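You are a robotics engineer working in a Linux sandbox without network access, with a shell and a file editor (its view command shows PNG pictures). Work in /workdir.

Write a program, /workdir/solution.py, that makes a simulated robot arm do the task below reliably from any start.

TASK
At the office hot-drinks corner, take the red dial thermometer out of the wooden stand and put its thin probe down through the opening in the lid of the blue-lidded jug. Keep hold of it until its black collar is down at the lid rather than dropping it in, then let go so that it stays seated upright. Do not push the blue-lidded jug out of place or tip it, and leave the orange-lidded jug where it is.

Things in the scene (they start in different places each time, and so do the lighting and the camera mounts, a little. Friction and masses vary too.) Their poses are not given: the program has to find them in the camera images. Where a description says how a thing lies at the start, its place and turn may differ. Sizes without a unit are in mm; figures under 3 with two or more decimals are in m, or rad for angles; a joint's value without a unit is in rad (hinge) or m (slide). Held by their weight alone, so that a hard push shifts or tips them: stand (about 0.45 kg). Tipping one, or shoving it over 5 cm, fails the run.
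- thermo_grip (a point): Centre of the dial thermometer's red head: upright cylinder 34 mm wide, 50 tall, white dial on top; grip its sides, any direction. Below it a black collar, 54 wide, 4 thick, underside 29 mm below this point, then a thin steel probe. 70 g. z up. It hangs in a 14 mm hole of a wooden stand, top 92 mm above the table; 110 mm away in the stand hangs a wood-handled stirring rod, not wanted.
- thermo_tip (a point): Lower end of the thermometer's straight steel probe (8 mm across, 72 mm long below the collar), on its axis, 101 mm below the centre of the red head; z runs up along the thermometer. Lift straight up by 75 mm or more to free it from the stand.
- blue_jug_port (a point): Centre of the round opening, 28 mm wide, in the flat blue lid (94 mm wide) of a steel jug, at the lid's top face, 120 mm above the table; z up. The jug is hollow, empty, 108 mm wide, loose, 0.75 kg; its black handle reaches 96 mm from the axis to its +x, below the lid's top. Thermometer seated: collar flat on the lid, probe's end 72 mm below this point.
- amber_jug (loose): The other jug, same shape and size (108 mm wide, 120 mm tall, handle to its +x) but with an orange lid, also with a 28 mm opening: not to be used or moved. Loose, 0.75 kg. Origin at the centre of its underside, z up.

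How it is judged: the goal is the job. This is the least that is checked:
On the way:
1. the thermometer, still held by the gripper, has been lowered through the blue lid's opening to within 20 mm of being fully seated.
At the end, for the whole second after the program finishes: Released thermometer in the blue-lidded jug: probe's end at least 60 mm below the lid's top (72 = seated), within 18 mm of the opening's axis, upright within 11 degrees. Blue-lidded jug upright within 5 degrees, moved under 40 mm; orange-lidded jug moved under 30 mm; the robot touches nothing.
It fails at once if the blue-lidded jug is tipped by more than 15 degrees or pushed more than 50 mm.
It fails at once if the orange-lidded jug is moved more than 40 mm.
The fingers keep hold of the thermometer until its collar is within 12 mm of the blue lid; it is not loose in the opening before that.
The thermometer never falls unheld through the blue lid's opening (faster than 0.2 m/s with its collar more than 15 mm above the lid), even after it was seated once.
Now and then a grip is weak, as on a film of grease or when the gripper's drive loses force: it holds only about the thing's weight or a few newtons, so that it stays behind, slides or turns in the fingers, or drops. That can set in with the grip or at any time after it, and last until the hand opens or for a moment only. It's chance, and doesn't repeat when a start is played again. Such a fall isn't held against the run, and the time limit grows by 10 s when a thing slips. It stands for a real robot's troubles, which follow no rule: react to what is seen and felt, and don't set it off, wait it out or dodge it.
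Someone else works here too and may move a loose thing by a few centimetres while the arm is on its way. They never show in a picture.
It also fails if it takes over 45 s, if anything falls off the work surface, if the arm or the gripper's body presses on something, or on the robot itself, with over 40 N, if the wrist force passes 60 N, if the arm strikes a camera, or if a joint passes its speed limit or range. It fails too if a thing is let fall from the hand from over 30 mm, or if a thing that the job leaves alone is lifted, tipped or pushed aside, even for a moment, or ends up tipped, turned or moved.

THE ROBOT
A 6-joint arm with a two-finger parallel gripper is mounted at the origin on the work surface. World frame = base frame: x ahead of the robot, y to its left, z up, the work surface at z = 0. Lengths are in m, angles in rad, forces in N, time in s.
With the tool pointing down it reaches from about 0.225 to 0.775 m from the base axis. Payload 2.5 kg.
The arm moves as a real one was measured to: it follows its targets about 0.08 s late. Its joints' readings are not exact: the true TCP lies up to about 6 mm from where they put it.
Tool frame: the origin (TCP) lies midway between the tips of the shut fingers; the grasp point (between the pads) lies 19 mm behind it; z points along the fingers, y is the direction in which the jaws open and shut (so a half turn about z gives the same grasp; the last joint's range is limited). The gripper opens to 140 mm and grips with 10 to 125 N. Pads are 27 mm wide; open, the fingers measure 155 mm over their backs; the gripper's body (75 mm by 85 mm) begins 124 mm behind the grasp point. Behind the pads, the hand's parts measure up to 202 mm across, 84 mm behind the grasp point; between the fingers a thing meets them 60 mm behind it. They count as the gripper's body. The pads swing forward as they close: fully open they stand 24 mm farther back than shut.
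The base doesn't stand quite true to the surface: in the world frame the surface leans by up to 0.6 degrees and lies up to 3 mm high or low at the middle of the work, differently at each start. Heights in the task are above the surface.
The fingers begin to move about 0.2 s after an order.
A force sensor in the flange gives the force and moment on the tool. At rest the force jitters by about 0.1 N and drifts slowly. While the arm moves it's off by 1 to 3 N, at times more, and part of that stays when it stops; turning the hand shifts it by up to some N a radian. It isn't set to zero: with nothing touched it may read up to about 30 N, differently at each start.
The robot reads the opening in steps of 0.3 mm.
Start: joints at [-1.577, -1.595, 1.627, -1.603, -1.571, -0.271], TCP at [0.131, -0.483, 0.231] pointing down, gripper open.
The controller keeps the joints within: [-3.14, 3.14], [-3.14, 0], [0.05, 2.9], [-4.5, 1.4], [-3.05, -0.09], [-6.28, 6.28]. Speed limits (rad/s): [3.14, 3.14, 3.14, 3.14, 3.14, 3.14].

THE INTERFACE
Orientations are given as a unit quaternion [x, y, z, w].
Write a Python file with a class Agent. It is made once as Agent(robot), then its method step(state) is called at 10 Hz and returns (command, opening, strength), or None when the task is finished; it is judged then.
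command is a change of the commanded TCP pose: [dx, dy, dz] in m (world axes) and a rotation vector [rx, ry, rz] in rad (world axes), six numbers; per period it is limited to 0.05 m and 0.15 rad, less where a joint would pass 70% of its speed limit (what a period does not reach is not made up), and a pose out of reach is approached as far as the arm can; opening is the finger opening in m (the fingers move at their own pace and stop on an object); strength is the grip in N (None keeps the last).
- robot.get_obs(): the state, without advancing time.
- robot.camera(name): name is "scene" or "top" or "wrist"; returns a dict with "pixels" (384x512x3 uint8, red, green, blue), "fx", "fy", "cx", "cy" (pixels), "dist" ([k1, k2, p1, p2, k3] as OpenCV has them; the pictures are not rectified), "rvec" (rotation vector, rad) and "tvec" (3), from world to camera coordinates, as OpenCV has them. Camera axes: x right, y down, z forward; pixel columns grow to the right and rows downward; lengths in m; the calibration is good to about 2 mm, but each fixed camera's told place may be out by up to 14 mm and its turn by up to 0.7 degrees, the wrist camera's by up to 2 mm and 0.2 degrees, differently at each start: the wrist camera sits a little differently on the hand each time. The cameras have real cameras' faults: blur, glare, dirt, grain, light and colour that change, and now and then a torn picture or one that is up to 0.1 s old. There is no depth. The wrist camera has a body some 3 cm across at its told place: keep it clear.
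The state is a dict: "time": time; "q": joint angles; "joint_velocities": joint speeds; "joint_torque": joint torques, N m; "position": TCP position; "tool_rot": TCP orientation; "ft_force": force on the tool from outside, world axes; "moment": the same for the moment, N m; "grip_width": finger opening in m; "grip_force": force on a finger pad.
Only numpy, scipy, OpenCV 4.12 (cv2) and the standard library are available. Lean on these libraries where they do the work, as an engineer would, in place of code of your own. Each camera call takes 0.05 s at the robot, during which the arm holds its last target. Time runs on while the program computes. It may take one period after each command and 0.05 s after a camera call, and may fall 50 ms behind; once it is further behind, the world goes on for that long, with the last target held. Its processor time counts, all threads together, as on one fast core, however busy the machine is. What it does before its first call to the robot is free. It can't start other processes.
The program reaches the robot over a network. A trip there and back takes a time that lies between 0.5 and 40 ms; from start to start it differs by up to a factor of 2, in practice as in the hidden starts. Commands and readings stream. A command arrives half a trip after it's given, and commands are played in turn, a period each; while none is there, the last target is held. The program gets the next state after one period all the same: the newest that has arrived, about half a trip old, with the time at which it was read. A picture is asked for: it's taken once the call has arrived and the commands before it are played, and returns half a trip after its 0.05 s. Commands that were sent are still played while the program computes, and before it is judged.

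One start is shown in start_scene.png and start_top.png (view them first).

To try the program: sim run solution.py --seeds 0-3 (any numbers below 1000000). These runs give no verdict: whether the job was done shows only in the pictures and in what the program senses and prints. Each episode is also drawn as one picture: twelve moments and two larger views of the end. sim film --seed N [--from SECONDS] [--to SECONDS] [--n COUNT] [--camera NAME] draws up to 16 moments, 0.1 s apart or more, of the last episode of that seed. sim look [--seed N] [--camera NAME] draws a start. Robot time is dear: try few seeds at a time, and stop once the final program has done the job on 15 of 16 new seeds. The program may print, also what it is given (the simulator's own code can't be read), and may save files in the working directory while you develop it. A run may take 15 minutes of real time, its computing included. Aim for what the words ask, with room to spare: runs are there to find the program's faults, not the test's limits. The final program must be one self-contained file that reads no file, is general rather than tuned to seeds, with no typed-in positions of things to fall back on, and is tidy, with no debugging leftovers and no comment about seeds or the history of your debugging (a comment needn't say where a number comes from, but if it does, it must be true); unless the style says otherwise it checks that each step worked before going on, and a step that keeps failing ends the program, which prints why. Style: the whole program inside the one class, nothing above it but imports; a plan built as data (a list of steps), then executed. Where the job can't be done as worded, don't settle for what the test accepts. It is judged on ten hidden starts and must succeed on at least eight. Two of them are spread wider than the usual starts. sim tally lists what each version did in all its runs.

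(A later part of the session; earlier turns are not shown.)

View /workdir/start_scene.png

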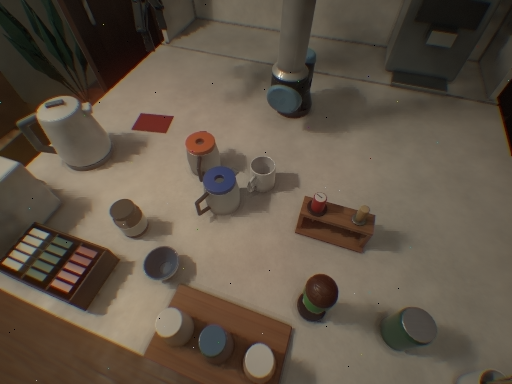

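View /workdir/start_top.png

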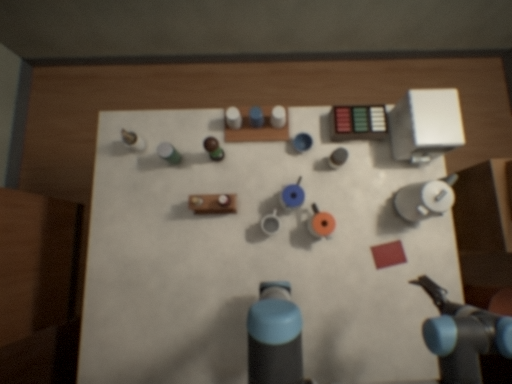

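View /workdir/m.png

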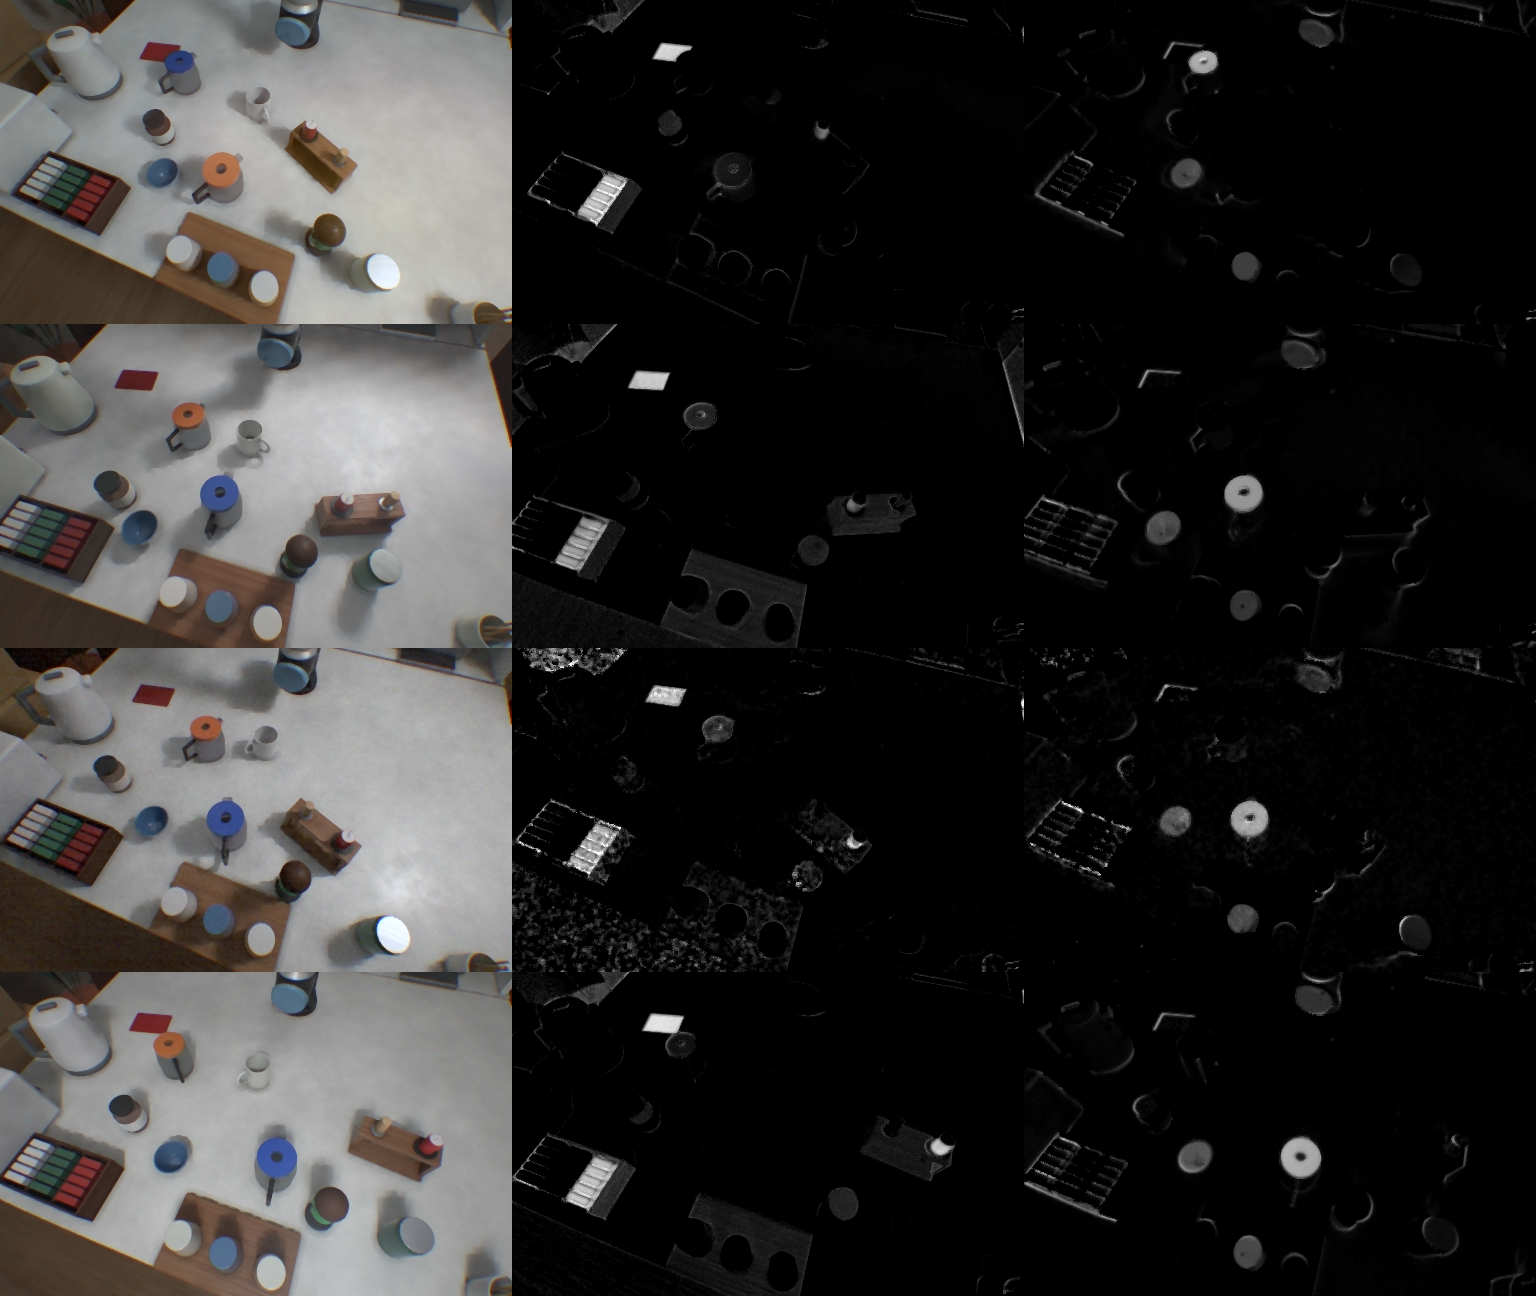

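```bash
cd /workdir; cat > an2.py <<'E'
import pickle,glob,numpy as np,cv2,time
from scipy.spatial.transform import Rotation as R
np.set_printoptions(precision=3,suppress=True)
D=[pickle.load(open(f,'rb')) for f in sorted(glob.glob('d/p_*'))]
def prep(c):
    im=cv2.medianBlur(c['pixels'],3).astype(np.float32)
    im/=np.median(im[100:300:3,130:420:3].reshape(-1,3),0)
    r,g,b=(im+0.05).transpose(2,0,1)
    red=np.clip((r-g)/(r+g)-np.abs(g-b)/(g+b),0,.3)/.3
    blue=np.clip((b-g)/(b+g)-.6*np.abs(g-r)/(g+r),0,.15)/.15
    white=np.clip(im.min(2),0,1.2)
    return dict(red=red,blue=blue,white=white)
res=.004
xs=np.arange(.1,.9,res); ys=np.arange(-.65,.65,res)
def plane(c,img,z):
    X,Y=np.meshgrid(xs,ys,indexing='ij'); P=np.dstack([X,Y,X*0+z])
    K=np.array([[c['fx'],0,c['cx']],[0,c['fy'],c['cy']],[0,0,1]])
    Rm=R.from_rotvec(c['rvec']).as_matrix()
    H=np.c_[Rm[:,1]*res,Rm[:,0]*res,Rm@[xs[0],ys[0],z]+c['tvec']]
    m1,m2=cv2.initUndistortRectifyMap(K,c['dist'],np.linalg.inv(H),np.eye(3),(len(ys),len(xs)),cv2.CV_32FC1)
    return cv2.remap(img,m1,m2,cv2.INTER_LINEAR)
def ring(m,a,b):
    n=int(b/res)+1; d=np.hypot(*np.mgrid[-n:n+1,-n:n+1])*res; k=((d>=a)&(d<=b)).astype(np.float32)
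    return cv2.filter2D(m,-1,k/k.sum())
def peaks(s,n=3):
    s=s.copy();o=[]
    for _ in range(n):
        i,j=np.unravel_index(s.argmax(),s.shape);o.append((xs[i],ys[j],s[i,j]));cv2.circle(s,(int(j),int(i)),15,-1,-1)
    return np.array(o).ravel()
for d in D:
  t=time.time()
  for n in('scene','top'):
    c=d[n];f=prep(c)
    b=plane(c,f['blue'],.12); print(n,'lid',peaks(ring(b,.018,.044)-ring(b,.052,.066)))
    r=plane(c,f['red'],.121);w=plane(c,f['white'],.146)
    rs=np.clip(ring(r,0,.022)-ring(r,.036,.056),0,1); ws=np.clip(ring(w,0,.011)-ring(w,.018,.028),0,1)
    print(n,'thermo',peaks(np.sqrt(rs*ws)))
  print(time.time()-t)
E
python3 an2.py
```

```text
scene lid [ 0.408 -0.294  0.908  0.76  -0.15   0.217  0.896  0.07   0.087]
scene thermo [ 0.512  0.162  0.382  0.364 -0.354  0.331  0.416 -0.414  0.249]
top lid [ 0.404 -0.314  0.856  0.896  0.058  0.225  0.732 -0.178  0.09 ]
top thermo [ 0.52   0.154  0.258  0.816 -0.294  0.206  0.32  -0.502  0.179]
0.09373188018798828
scene lid [ 0.6    0.066  0.964  0.804 -0.134  0.444  0.876  0.07   0.124]
scene thermo [ 0.504  0.33   0.461  0.364 -0.366  0.302  0.416 -0.434  0.246]
top lid [ 0.592  0.054  0.836  0.76  -0.166  0.396  0.896  0.05   0.251]
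top thermo [ 0.804 -0.306  0.171  0.496  0.322  0.156  0.316 -0.514  0.152]
0.08071279525756836
scene lid [ 0.684 -0.014  0.962  0.816 -0.158  0.162  0.852 -0.422  0.145]
scene thermo [ 0.368 -0.358  0.321  0.38  -0.418  0.28   0.632  0.27   0.235]
top lid [ 0.66   0.002  0.829  0.752 -0.166  0.19   0.852  0.074  0.156]
top thermo [ 0.604  0.286  0.365  0.788 -0.278  0.176  0.788  0.214  0.148]
0.07977795600891113
scene lid [ 0.632  0.086  0.926  0.736 -0.158  0.253  0.896  0.054  0.196]
scene thermo [ 0.448  0.206  0.436  0.332 -0.382  0.255  0.388 -0.45   0.202]
top lid [ 0.652  0.082  0.74   0.716 -0.174  0.211  0.884  0.058  0.197]
top thermo [ 0.468  0.206  0.196  0.808 -0.314  0.186  0.876 -0.298  0.149]
0.07179951667785645
scene lid [ 0.636 -0.042  0.846  0.796 -0.138  0.208  0.688 -0.01   0.111]
scene thermo [ 0.652  0.234  0.372  0.336 -0.374  0.351  0.348 -0.434  0.273]
top lid [ 0.632 -0.038  0.816  0.744 -0.158  0.218  0.852  0.042  0.112]
top thermo [ 0.644  0.23   0.457  0.792 -0.314  0.196  0.856 -0.314  0.182]
0.06337594985961914
scene lid [ 0.696 -0.014  0.928  0.768 -0.182  0.215  0.852 -0.438  0.13 ]
scene thermo [ 0.644  0.27   0.413  0.356 -0.386  0.293  0.412 -0.45   0.237]
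top lid [ 0.684 -0.01   0.813  0.716 -0.198  0.279  0.864  0.058  0.207]
top thermo [ 0.636  0.27   0.309  0.792 -0.294  0.151  0.864 -0.294  0.116]
0.0618128776550293
scene lid [ 0.52  -0.086  0.87   0.768 -0.114  0.219  0.672 -0.258  0.149]
scene thermo [ 0.364 -0.422  0.306  0.352 -0.362  0.257  0.604  0.09   0.243]
top lid [ 0.508 -0.09   0.845  0.72  -0.142  0.25   0.868  0.058  0.192]
top thermo [ 0.588  0.082  0.393  0.312 -0.514  0.169  0.804 -0.298  0.158]
0.06311845779418945
scene lid [ 0.672  0.11   0.956  0.748 -0.122  0.305  0.896  0.066  0.193]
scene thermo [ 0.532  0.442  0.456  0.344 -0.358  0.311  0.4   -0.43   0.267]
top lid [ 0.676  0.106  0.853  0.716 -0.15   0.281  0.88   0.058  0.152]
top thermo [ 0.532  0.43   0.388  0.8   -0.314  0.184  0.876 -0.314  0.167]
0.06415390968322754
```

```bash
cd /workdir; cat > ex.py <<'E'
import numpy as np, cv2, pickle, time
from scipy.spatial.transform import Rotation as R
def prep(c):
    im=cv2.medianBlur(c['pixels'],3).astype(np.float32)
    im/=np.median(im[40:300:3,60:450:3].reshape(-1,3),0)
    r,g,b=(im+0.05).transpose(2,0,1)
    red=np.clip((r-g)/(r+g)-np.abs(g-b)/(g+b),0,.3)/.3
    blue=np.clip((b-g)/(b+g)-.6*np.abs(g-r)/(g+r),0,.15)/.15
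    white=np.clip(im.min(2),0,1.2)
    return dict(red=red,blue=blue,white=white)
def plane(c,img,z,o,res,n):
    K=np.array([[c['fx'],0,c['cx']],[0,c['fy'],c['cy']],[0,0,1]])
    Rm=R.from_rotvec(c['rvec']).as_matrix()
    H=np.c_[Rm[:,0]*res,Rm[:,1]*res,Rm@[o[0],o[1],z]+c['tvec']]
    m1,m2=cv2.initUndistortRectifyMap(K,c['dist'],np.linalg.inv(H),np.eye(3),n,cv2.CV_32FC1)
    return cv2.remap(img,m1,m2,cv2.INTER_LINEAR)
def ring(m,a,b,res):
    n=int(b/res)+1; d=np.hypot(*np.mgrid[-n:n+1,-n:n+1])*res; k=((d>=a)&(d<=b)).astype(np.float32)
    return cv2.filter2D(m,-1,k/k.sum())
def sc(c,o,res,n):
    f=prep(c)
    b=plane(c,f['blue'],.12,o,res,n); l=np.clip(ring(b,.018,.044,res)-ring(b,.050,.064,res),0,1)
    r=plane(c,f['red'],.121,o,res,n);w=plane(c,f['white'],.146,o,res,n)
    rs=np.clip(ring(r,0,.022,res)-2*ring(r,.036,.056,res),0,1); ws=np.clip(ring(w,0,.013,res)-ring(w,.016,.024,res),0,1)
    return l,np.sqrt(rs*ws),ws
def pk(s,o,res):
    _,v,_,p=cv2.minMaxLoc(s); return np.array(o)+np.array(p)*res,v
class Agent:
    def __init__(s,r): s.r=r; s.g=None; s.log=[]; s.sts=[]; s.op=.08
    def cam(s,n,tag):
        c=s.r.camera(n); s.log.append((tag,n,c,s.r.get_obs())); return c
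    def step(s,st):
        s.st=st; s.sts.append(st)
        if s.g is None: s.p=st['position'].copy(); s.R=R.from_quat(st['tool_rot']); s.g=s.run()
        try: return next(s.g)
        except StopIteration:
            pickle.dump((s.log,s.sts),open('/workdir/d/e_%d.pkl'%(time.time()*1000),'wb'))
    def wait(s,n):
        for _ in range(n): yield np.zeros(6),s.op,40
    def move(s,p,Rt,v=.3):
        p0=s.p.copy();R0=s.R;rv=(Rt*R0.inv()).as_rotvec()
        n=int(max(np.linalg.norm(p-p0)/v*15,np.linalg.norm(rv)*15,5))
        for i in range(1,n+1):
            u=i/n;u=u*u*(3-2*u);q=p0+(p-p0)*u;Q=R.from_rotvec(rv*u)*R0
            d=np.r_[q-s.p,(Q*s.R.inv()).as_rotvec()];s.p=q;s.R=Q
            yield d,s.op,40
        yield from s.wait(3)
    def down(s,xy): return R.from_euler('z',np.arctan2(xy[1],xy[0]))*R.from_euler('x',np.pi)
    def run(s):
        o=(.1,-.65);res=.004;n=(200,325)
        a=sc(s.cam('scene','0'),o,res,n);b=sc(s.cam('top','0'),o,res,n)
        k=np.ones((11,11))
        L,v=pk(a[0]*cv2.dilate(b[0],k),o,res);T,v2=pk(a[1]*cv2.dilate(b[1],k),o,res);print(L,v,T,v2)
        Rt=s.down(T);ex=Rt.as_matrix()[:2,0]
        yield from s.move(np.r_[T-ex*.06,.26],Rt,.4)
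        for z,off in((.26,.06),(.2,0),(.165,0)):
            yield from s.move(np.r_[T-ex*off,z],Rt)
            c=s.cam('wrist','t');oo=T-.07
            T,v=pk(sc(c,oo,.001,(140,140))[2],oo,.001);print(T,v,s.st['position']-s.p)
        yield from s.move(np.r_[T,.11],Rt,.1);s.cam('wrist','pre')
        s.op=0.
        yield from s.wait(12);s.cam('wrist','grip');print(s.st['grip_width'],s.st['grip_force'])
        yield from s.move(np.r_[T,.26],Rt,.15);s.cam('wrist','lift');s.cam('scene','lift')
        Rt=s.down(L);ex=Rt.as_matrix()[:2,0]
        for z,off in((.26,.07),(.24,.04),(.24,0)):
            yield from s.move(np.r_[L-ex*off,z],Rt)
            c=s.cam('wrist','l');oo=L-.1
            L2,v=pk(sc(c,oo,.001,(200,200))[0],oo,.001);print(L2,v,s.st['position']-s.p)
            if off>.05:L=L2
        s.cam('scene','hover')
        for z in(.215,.18,.15):
            yield from s.move(np.r_[L,z],Rt,.06);s.cam('wrist','in');print(s.st['ft_force'])
        f0=s.st['ft_force']
        while s.p[2]>.125:
            s.p[2]-=.0015
            yield np.array([0,0,-.0015,0,0,0]),s.op,40
            print(round(s.st['position'][2],4),(s.st['ft_force']-f0).round(1))
            if s.st['ft_force'][2]-f0[2]>4:break
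        for _ in range(4):
            yield from s.wait(1);print(round(s.st['position'][2],4),(s.st['ft_force']-f0).round(1))
        s.cam('wrist','seat');s.op=.08
        yield from s.wait(10)
        yield from s.move(np.r_[L,.26],Rt,.15);s.cam('wrist','end');s.cam('scene','end')
E
sim run ex.py --seeds 0-2 | cut -c1-200
cat > mont.py <<'E'
import pickle,sys,cv2,numpy as np
log=pickle.load(open(sys.argv[1],'rb'))[0]
ims=[cv2.putText(c['pixels'][...,::-1].copy(),'%s %.1f'%(t,st['time']),(5,20),0,.6,(0,255,0),2) for t,n,c,st in log[2:]]
ims=ims[int(sys.argv[2]) if len(sys.argv)>2 else 0::int(sys.argv[3]) if len(sys.argv)>3 else 1][:16]
while len(ims)%4: ims.append(ims[0]*0)
cv2.imwrite('m.png',np.vstack([np.hstack(ims[i:i+4]) for i in range(0,len(ims),4)]))
E
python3 mont.py $(ls d/e_* | head -1)
```

View /workdir/m.png

```text
seed 0: stopped at 6.48 s: the force at the wrist passed 60 N (6.48 s)
  peaks (forces smoothed over 0.04 s; joint_speed as a share of its limit): {'wrist_N': 63.53, 'joint_speed': 0.45}
  printed:
    [0.632 0.086] 0.6430489420890808 [0.448 0.21 ] 0.03443299978971481
    [0.466 0.211] 0.6600832939147949 [ 9.69150030e-06 -1.24973771e-05  1.75778676e-05]
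    [0.415 0.28 ] 0.41053736209869385 [-1.39915475e-05 -6.65670902e-06 -6.33732877e-05]
    [0.467 0.21 ] 0.5000245571136475 [-1.41437065e-05  1.94563219e-05  1.53439165e-05]
seed 1: ran (24.96 s)
  peaks (forces smoothed over 0.04 s; joint_speed as a share of its limit): {'wrist_N': 1.98, 'joint_speed': 0.37}
  printed:
    [ 0.684 -0.014] 0.759499728679657 [0.628 0.27 ] 0.05033259838819504
    [0.623 0.279] 0.6412003040313721 [-4.20741515e-06 -1.80551880e-06  8.82222581e-06]
    [0.575 0.348] 0.6900079250335693 [-1.02127260e-05  2.07528326e-05 -7.25261976e-05]
    [0.542 0.417] 0.5878703594207764 [-4.15149289e-05  5.13279994e-05 -8.86342385e-08]
    0.0 0.0
    [ 0.68  -0.016] 0.9996954798698425 [-1.60629325e-05 -1.99480330e-05 -1.31041185e-05]
    [ 0.68  -0.015] 0.9947792291641235 [-8.66739568e-06  8.38060125e-06 -3.31895946e-05]
    [ 0.682 -0.016] 0.9052214622497559 [-1.44459563e-06 -2.14169117e-05 -4.02618320e-05]
    [  3.52248753 -11.55710508  -6.87233448]
    [  4.27358088 -11.77391964  -7.22232933]
    [  3.4630754  -11.62249119  -7.11224969]
    0.1498 [ 0.4 -0.3  0.6]
    0.1485 [ 0.4 -0.4  0.7]
    0.147 [ 0.1 -0.5  0.2]
    0.1455 [ 0.1 -0.9 -0.3]
    0.144 [ 0.8 -0.4  0.4]
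    0.1425 [ 0.8 -0.4 -0.1]
    0.141 [ 1.  -0.3  0. ]
    0.1395 [ 0.5 -1.  -0.4]
    0.138 [ 0.  -0.2  0.2]
    0.1365 [-0.2 -0.  -0.2]
    0.135 [ 0.6 -0.8  0. ]
    0.1335 [ 0.4 -0.4 -0.5]
    0.132 [ 0.2 -0.  -0.2]
    0.1305 [0.1 0.4 0.1]
    0.129 [0.2 0.2 0.4]
    0.1275 [ 0.5 -0.  -0.5]
    0.126 [ 1.2  0.5 -0.9]
    0.1247 [ 0.9 -0.1  0.2]
    0.1245 [ 0.9 -0.7  0.2]
    0.1245 [ 0.7 -0.9  0.6]
    0.1245 [ 0.8 -0.6  0.7]
seed 2: ran (23.0 s)
  peaks (forces smoothed over 0.04 s; joint_speed as a share of its limit): {'wrist_N': 18.08, 'joint_speed': 0.39}
  printed:
    [ 0.408 -0.294] 0.684656023979187 [0.512 0.162] 0.06441660970449448
    [0.512 0.152] 0.6962155103683472 [-1.43273251e-05 -2.46295236e-05  6.70736786e-06]
    [0.513 0.151] 0.5621685981750488 [-1.82554823e-06 -1.46806274e-05 -4.32992152e-05]
    [0.514 0.151] 0.51262366771698 [-1.20325973e-05 -1.42508481e-05  5.77384999e-06]
    0.032248 39.392927661538124
    [ 0.397 -0.323] 0.9891139268875122 [-4.38490774e-05  2.16659693e-05 -6.15073939e-05]
    [ 0.397 -0.324] 0.958859920501709 [-3.71105033e-05  1.15142062e-05 -9.17918156e-05]
    [ 0.399 -0.326] 0.661782443523407 [-2.66997767e-05  3.66270956e-05 -8.90065998e-05]
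    [ -0.91162391  -4.67683806 -24.99465418]
    [  0.06506461  -5.45191712 -24.79290768]
    [ -0.70847852  -5.26935291 -25.15518999]
    0.1497 [ 0.2 -0.5  0.4]
    0.1483 [ 0.  -0.2 -0.2]
    0.1468 [-0.7  0.   0.3]
    0.1453 [-0.  -0.2  0.1]
    0.1438 [0.1 0.3 0.6]
    0.1423 [ 0.4 -0.   1. ]
    0.1408 [0.8 0.  0.9]
    0.1393 [0.6 0.4 1. ]
    0.1378 [0.6 0.  0.9]
    0.1363 [0.2 0.2 0.2]
    0.1348 [0.8 0.1 6.9]
    0.1346 [-2.3  3.  19.2]
    0.1346 [-2.5  3.1 18.5]
    0.1347 [-2.5  3.1 18.2]
    0.1347 [-2.8  3.2 18.2]
seed 0 drawn, picture: /workdir/pics/film_11_0.png
seed 1 drawn, picture: /workdir/pics/film_11_1.png
seed 2 drawn, picture: /workdir/pics/film_11_2.png
3 run
```

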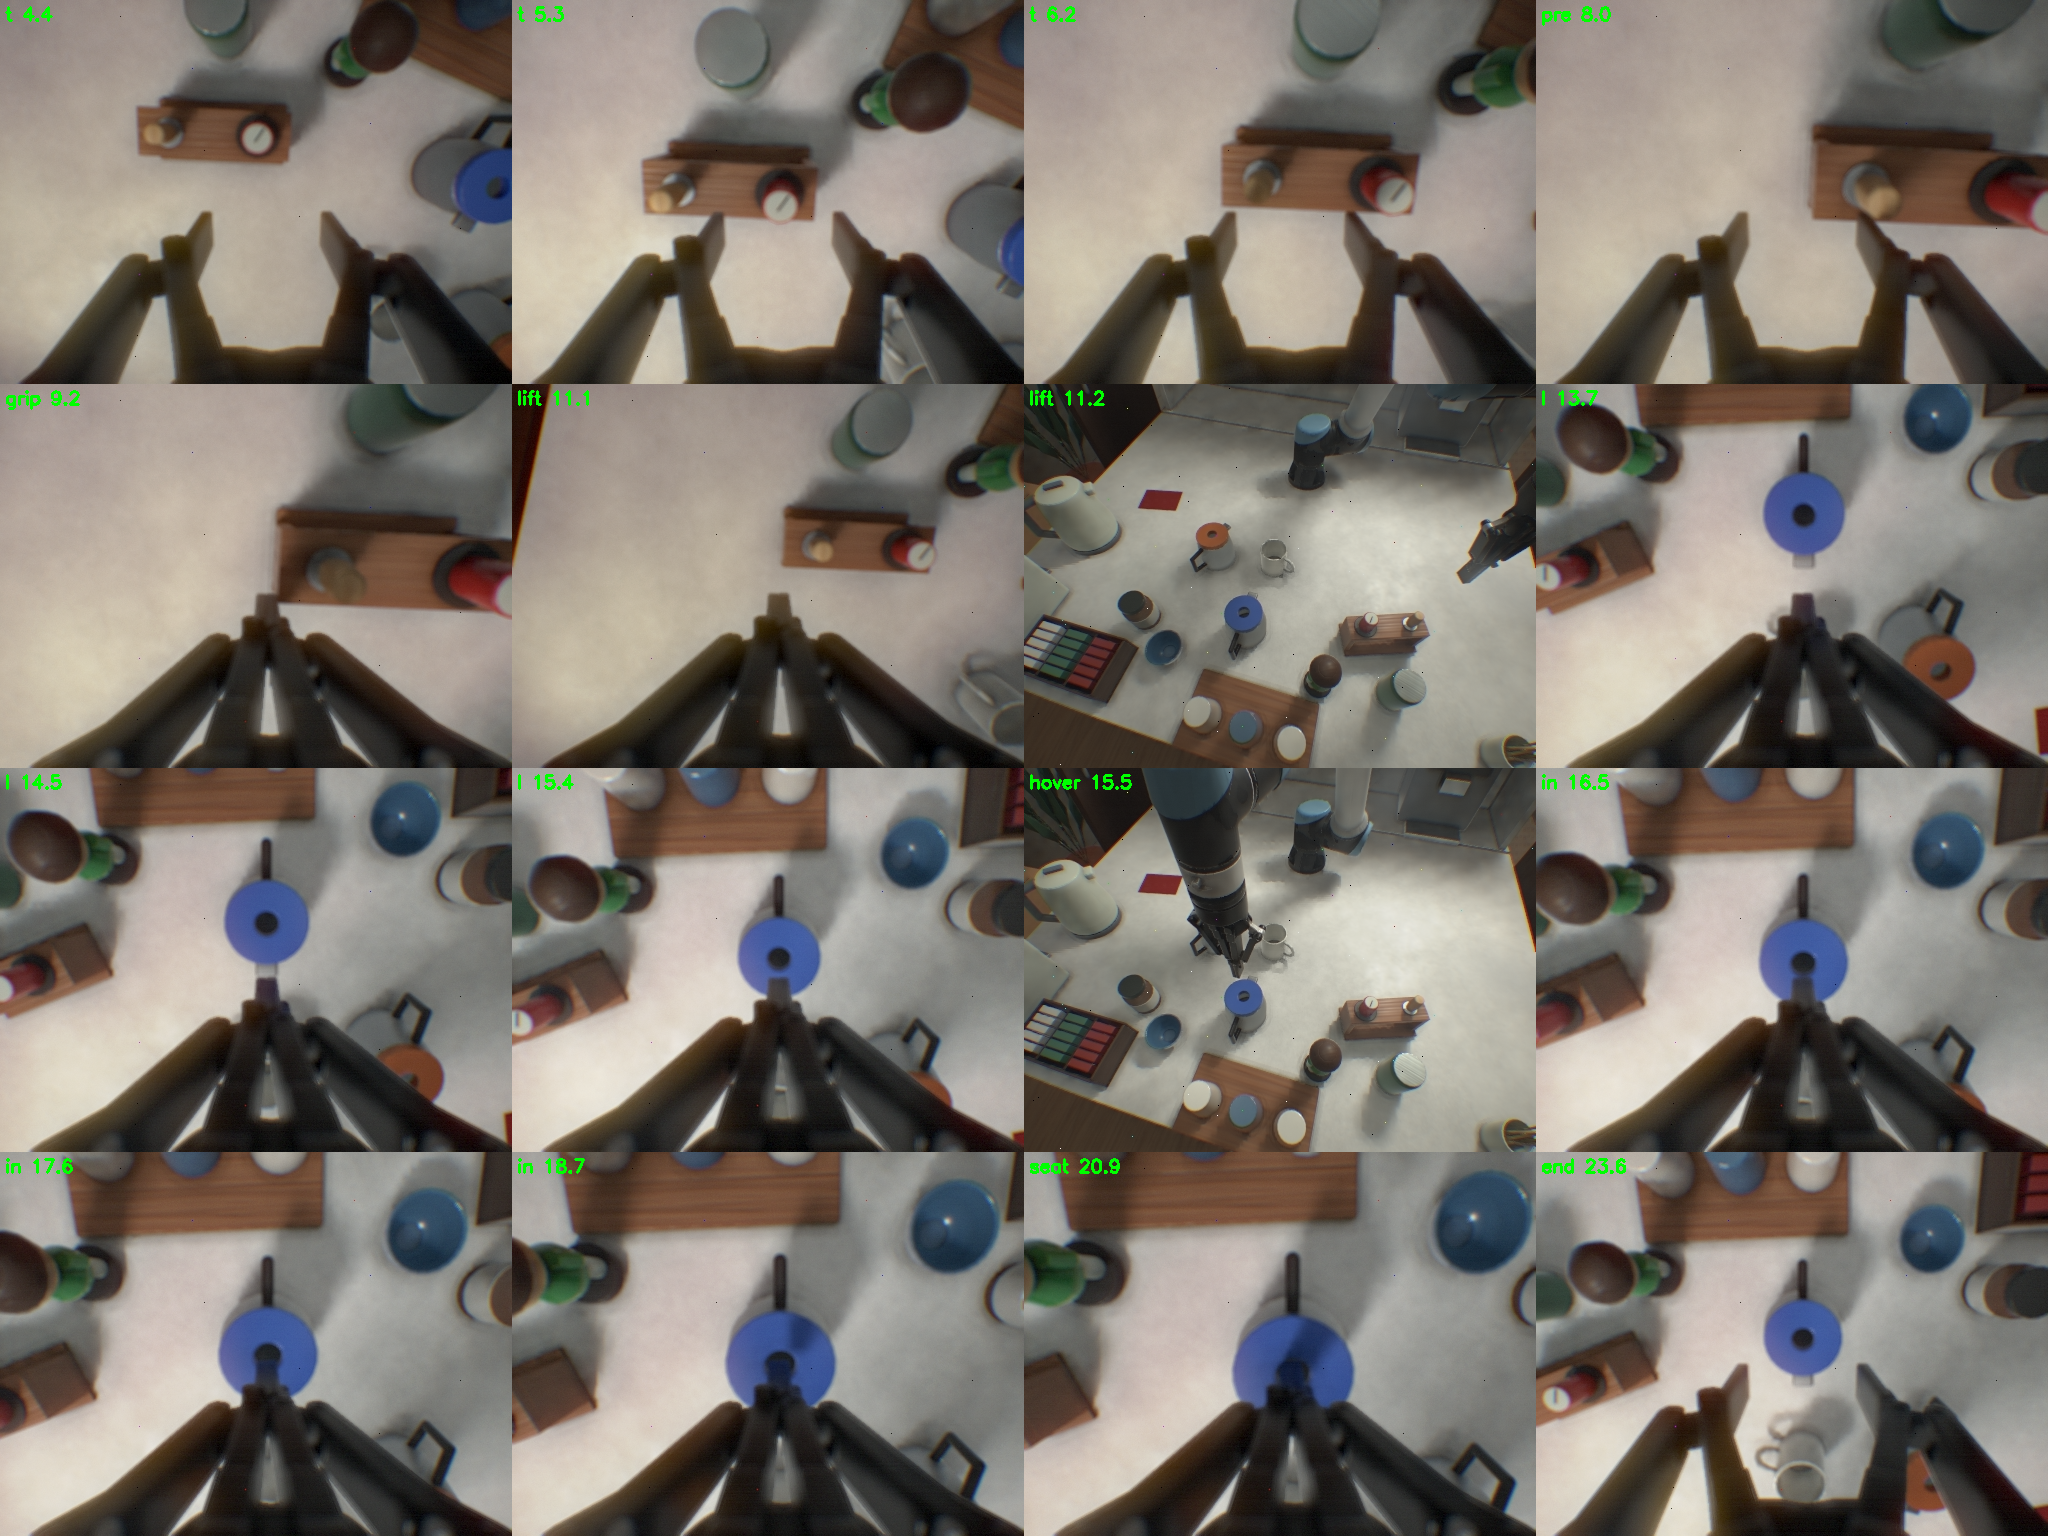

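```bash
cd /workdir; python3 mont.py $(ls d/e_* | tail -1)
```

View /workdir/m.png

View /workdir/pics/film_11_2.png

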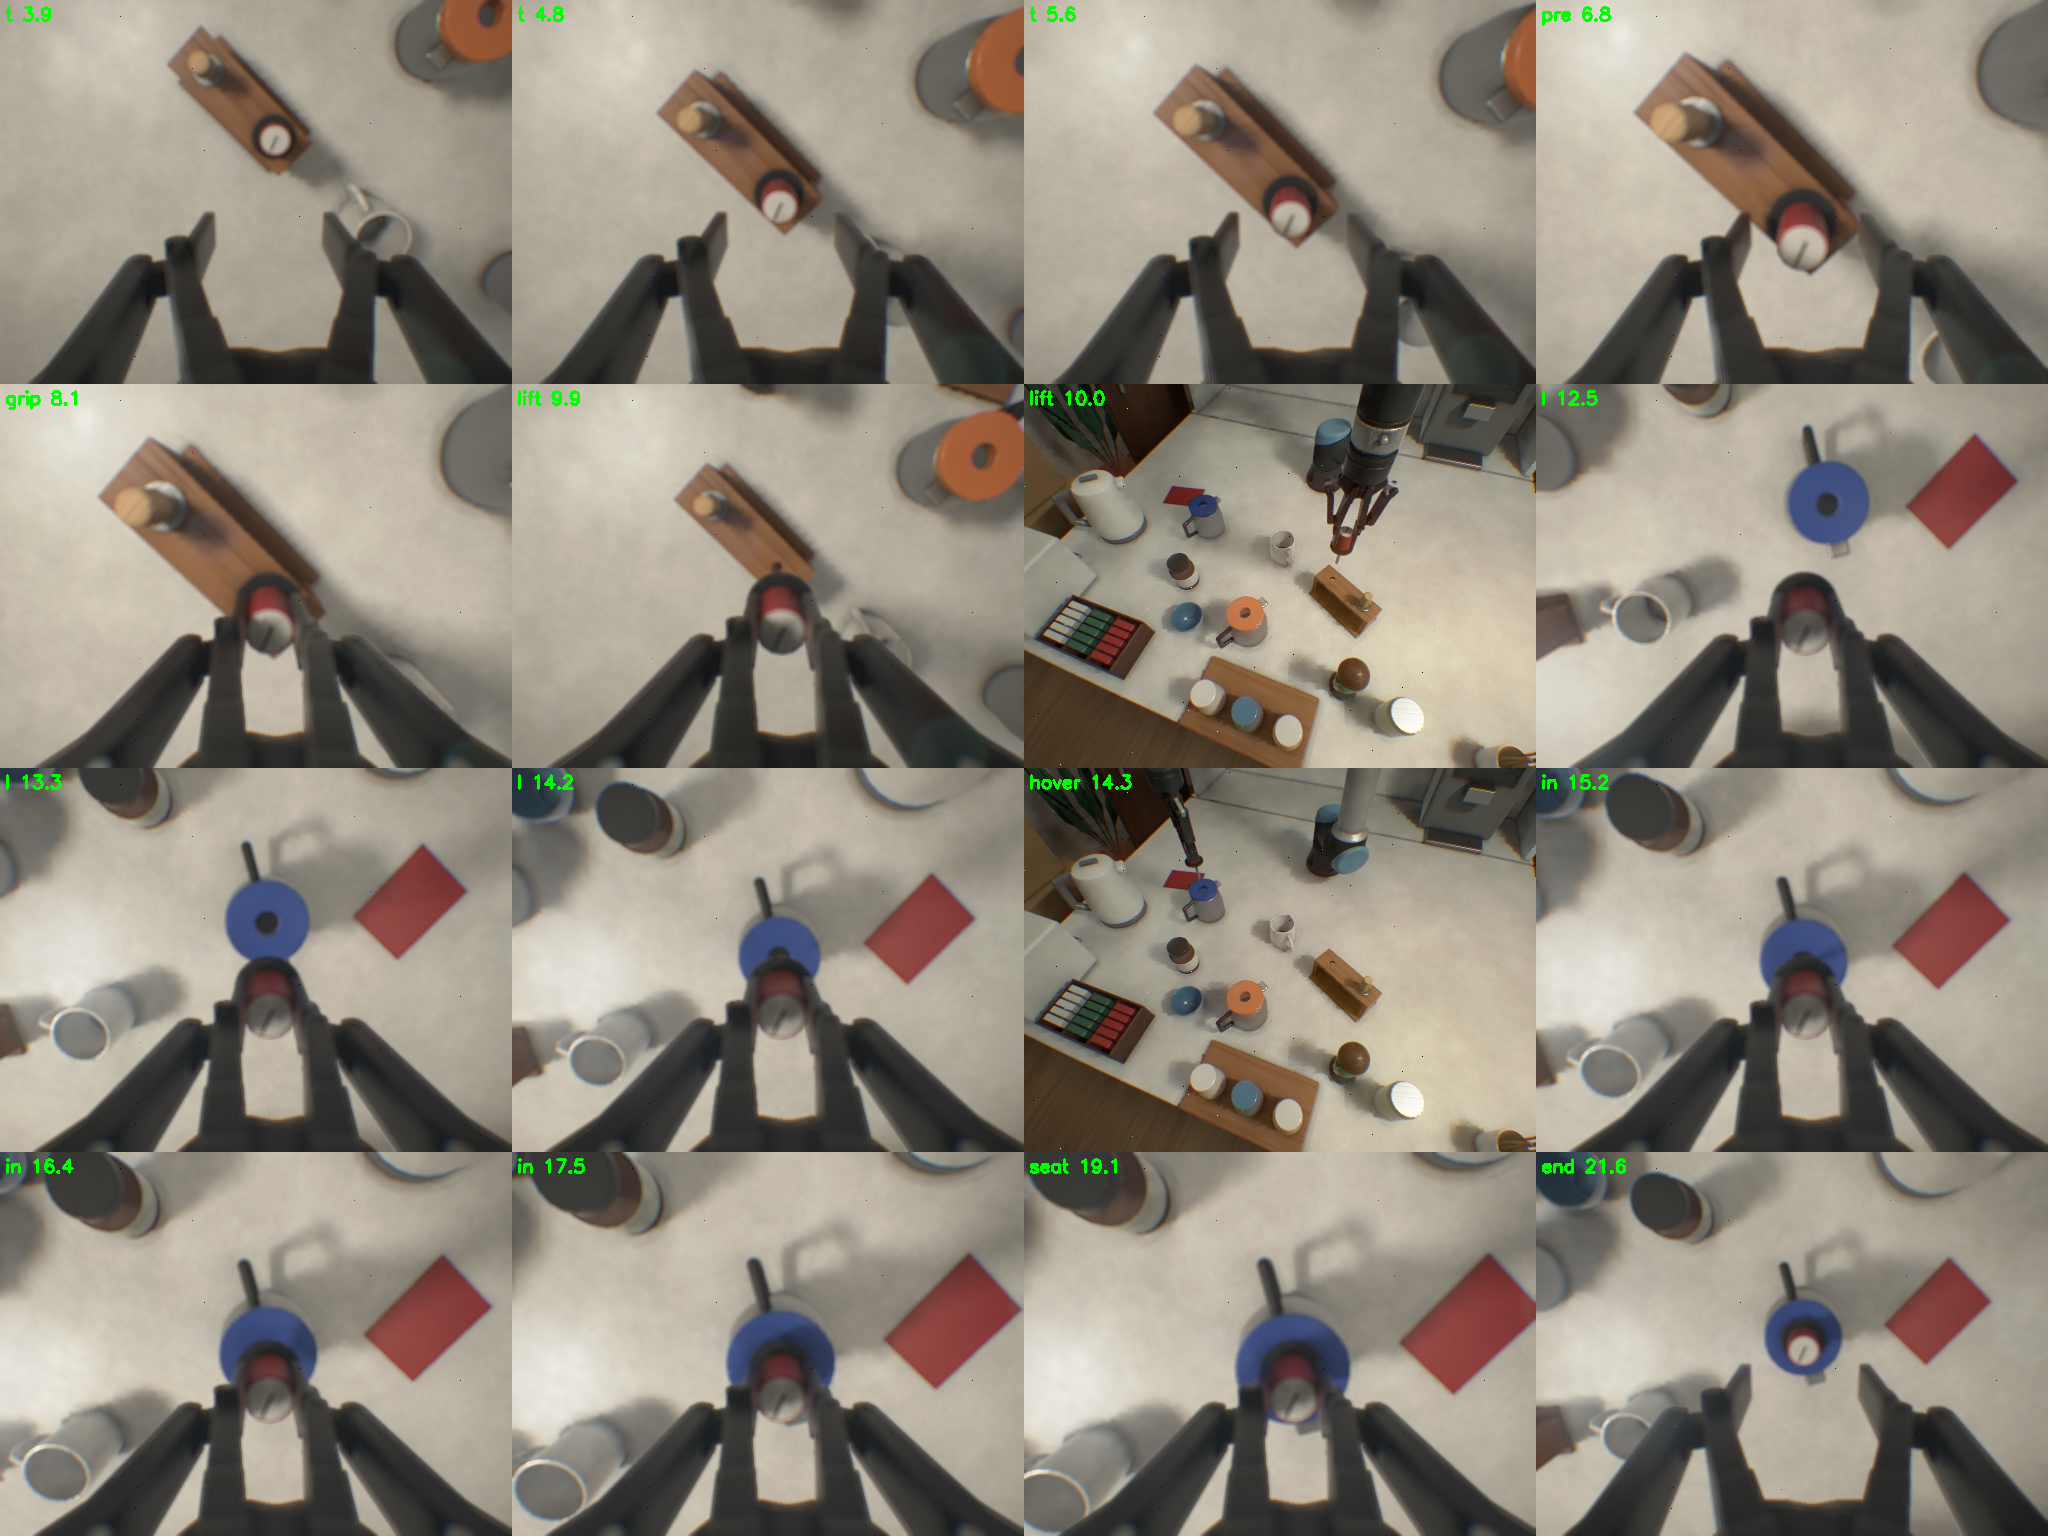

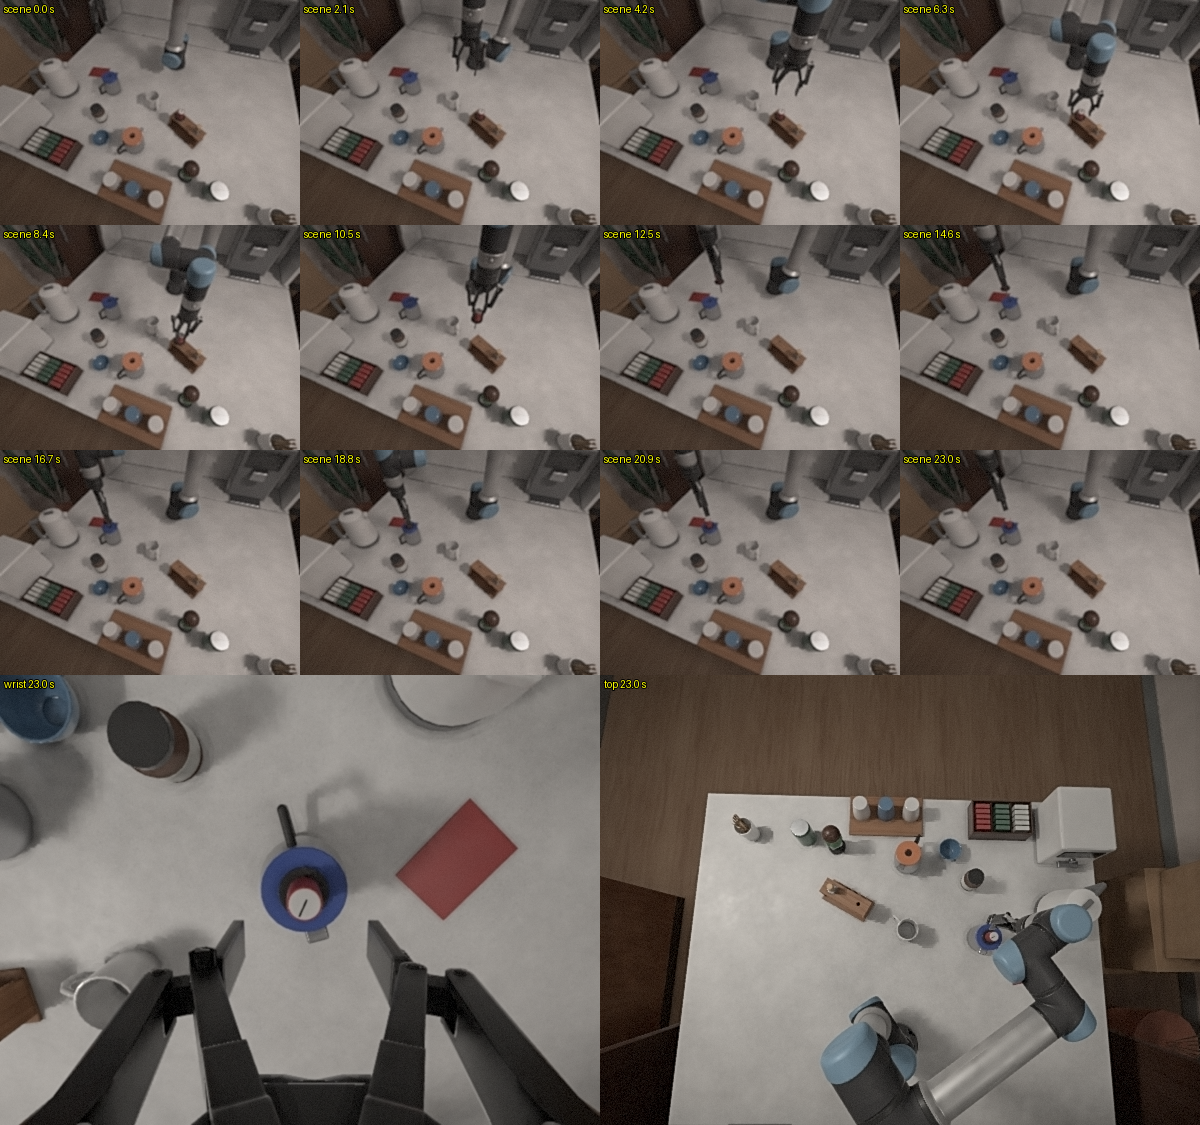

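```bash
cd /workdir; cat > an3.py <<'E'
import pickle,glob,numpy as np,cv2
from ex import *
log=pickle.load(open(sorted(glob.glob('d/e_*'))[-1],'rb'))[0]
W=[l for l in log if l[1]=='wrist']
a=[];b=[]
for i in (1,2,3,4,5,6,9,12):
    t,n,c,st=W[i]
    im=c['pixels'][160:290,220:316]
    f=im.astype(float); d=np.clip((f[...,0]-f[...,1])*4,0,255)
    a.append(im[...,::-1]); b.append(np.dstack([prep(c)['red'][160:290,220:316]*255]*3).astype(np.uint8))
    if i>3: print(t,(f[38:75,44:54,0]-f[38:75,44:54,1]).mean(1).round().astype(int).tolist())
cv2.imwrite('m.png',cv2.resize(np.vstack([np.hstack(a),np.hstack(b)]),None,fx=2.6,fy=2.6,interpolation=cv2.INTER_CUBIC))
for i in (0,1,2):
    c=W[i][2];o=np.array([.513,.151])-.04
    w=plane(c,prep(c)['white'],.146,o,.0005,(160,160)); s=ring(w,.011,.014,.0005)-ring(w,.0155,.018,.0005)
    p,v=pk(s,o,.0005); d=np.hypot(*(np.mgrid[:160,:160][::-1]*.0005+(o-p)[:,None,None]))
    print(p,v,[round(float(w[abs(d*1000-r)<.5].mean()),2) for r in range(10,24)])
E
python3 an3.py
```

View /workdir/m.png

```text
grip [2, 4, 9, 17, 27, 38, 47, 53, 57, 60, 62, 62, 64, 64, 65, 65, 65, 66, 66, 66, 66, 68, 72, 76, 78, 74, 62, 49, 38, 26, 16, 10, 8, 7, 8, 8, 8]
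lift [3, 5, 11, 19, 29, 38, 46, 52, 56, 58, 58, 59, 58, 58, 58, 57, 57, 57, 57, 57, 58, 60, 64, 68, 69, 66, 56, 45, 35, 24, 16, 11, 8, 7, 7, 8, 8]
l [2, 3, 7, 11, 17, 23, 29, 32, 35, 37, 38, 38, 38, 39, 39, 39, 39, 39, 39, 40, 40, 41, 43, 44, 44, 41, 36, 29, 22, 16, 11, 6, 4, 3, 4, 4, 4]
in [0, 1, 6, 12, 18, 24, 31, 35, 38, 40, 40, 41, 42, 42, 41, 40, 40, 40, 40, 40, 40, 41, 43, 44, 44, 41, 36, 29, 22, 15, 10, 6, 4, 3, 3, 3, 4]
seat [-1, 0, 3, 7, 13, 19, 25, 31, 34, 37, 39, 40, 42, 43, 44, 46, 46, 47, 47, 48, 48, 49, 50, 50, 48, 43, 36, 28, 20, 14, 8, 5, 4, 4, 3, 3, 3]
[0.5115 0.1525] 0.5194922685623169 [1.04, 1.04, 1.02, 0.95, 0.85, 0.72, 0.57, 0.41, 0.31, 0.27, 0.27, 0.27, 0.28, 0.29]
[0.5115 0.151 ] 0.4669978618621826 [1.02, 1.02, 0.99, 0.93, 0.83, 0.71, 0.56, 0.44, 0.4, 0.41, 0.43, 0.44, 0.46, 0.48]
[0.512  0.1505] 0.4195503294467926 [0.97, 0.95, 0.91, 0.84, 0.74, 0.62, 0.5, 0.42, 0.4, 0.42, 0.44, 0.47, 0.5, 0.53]
```

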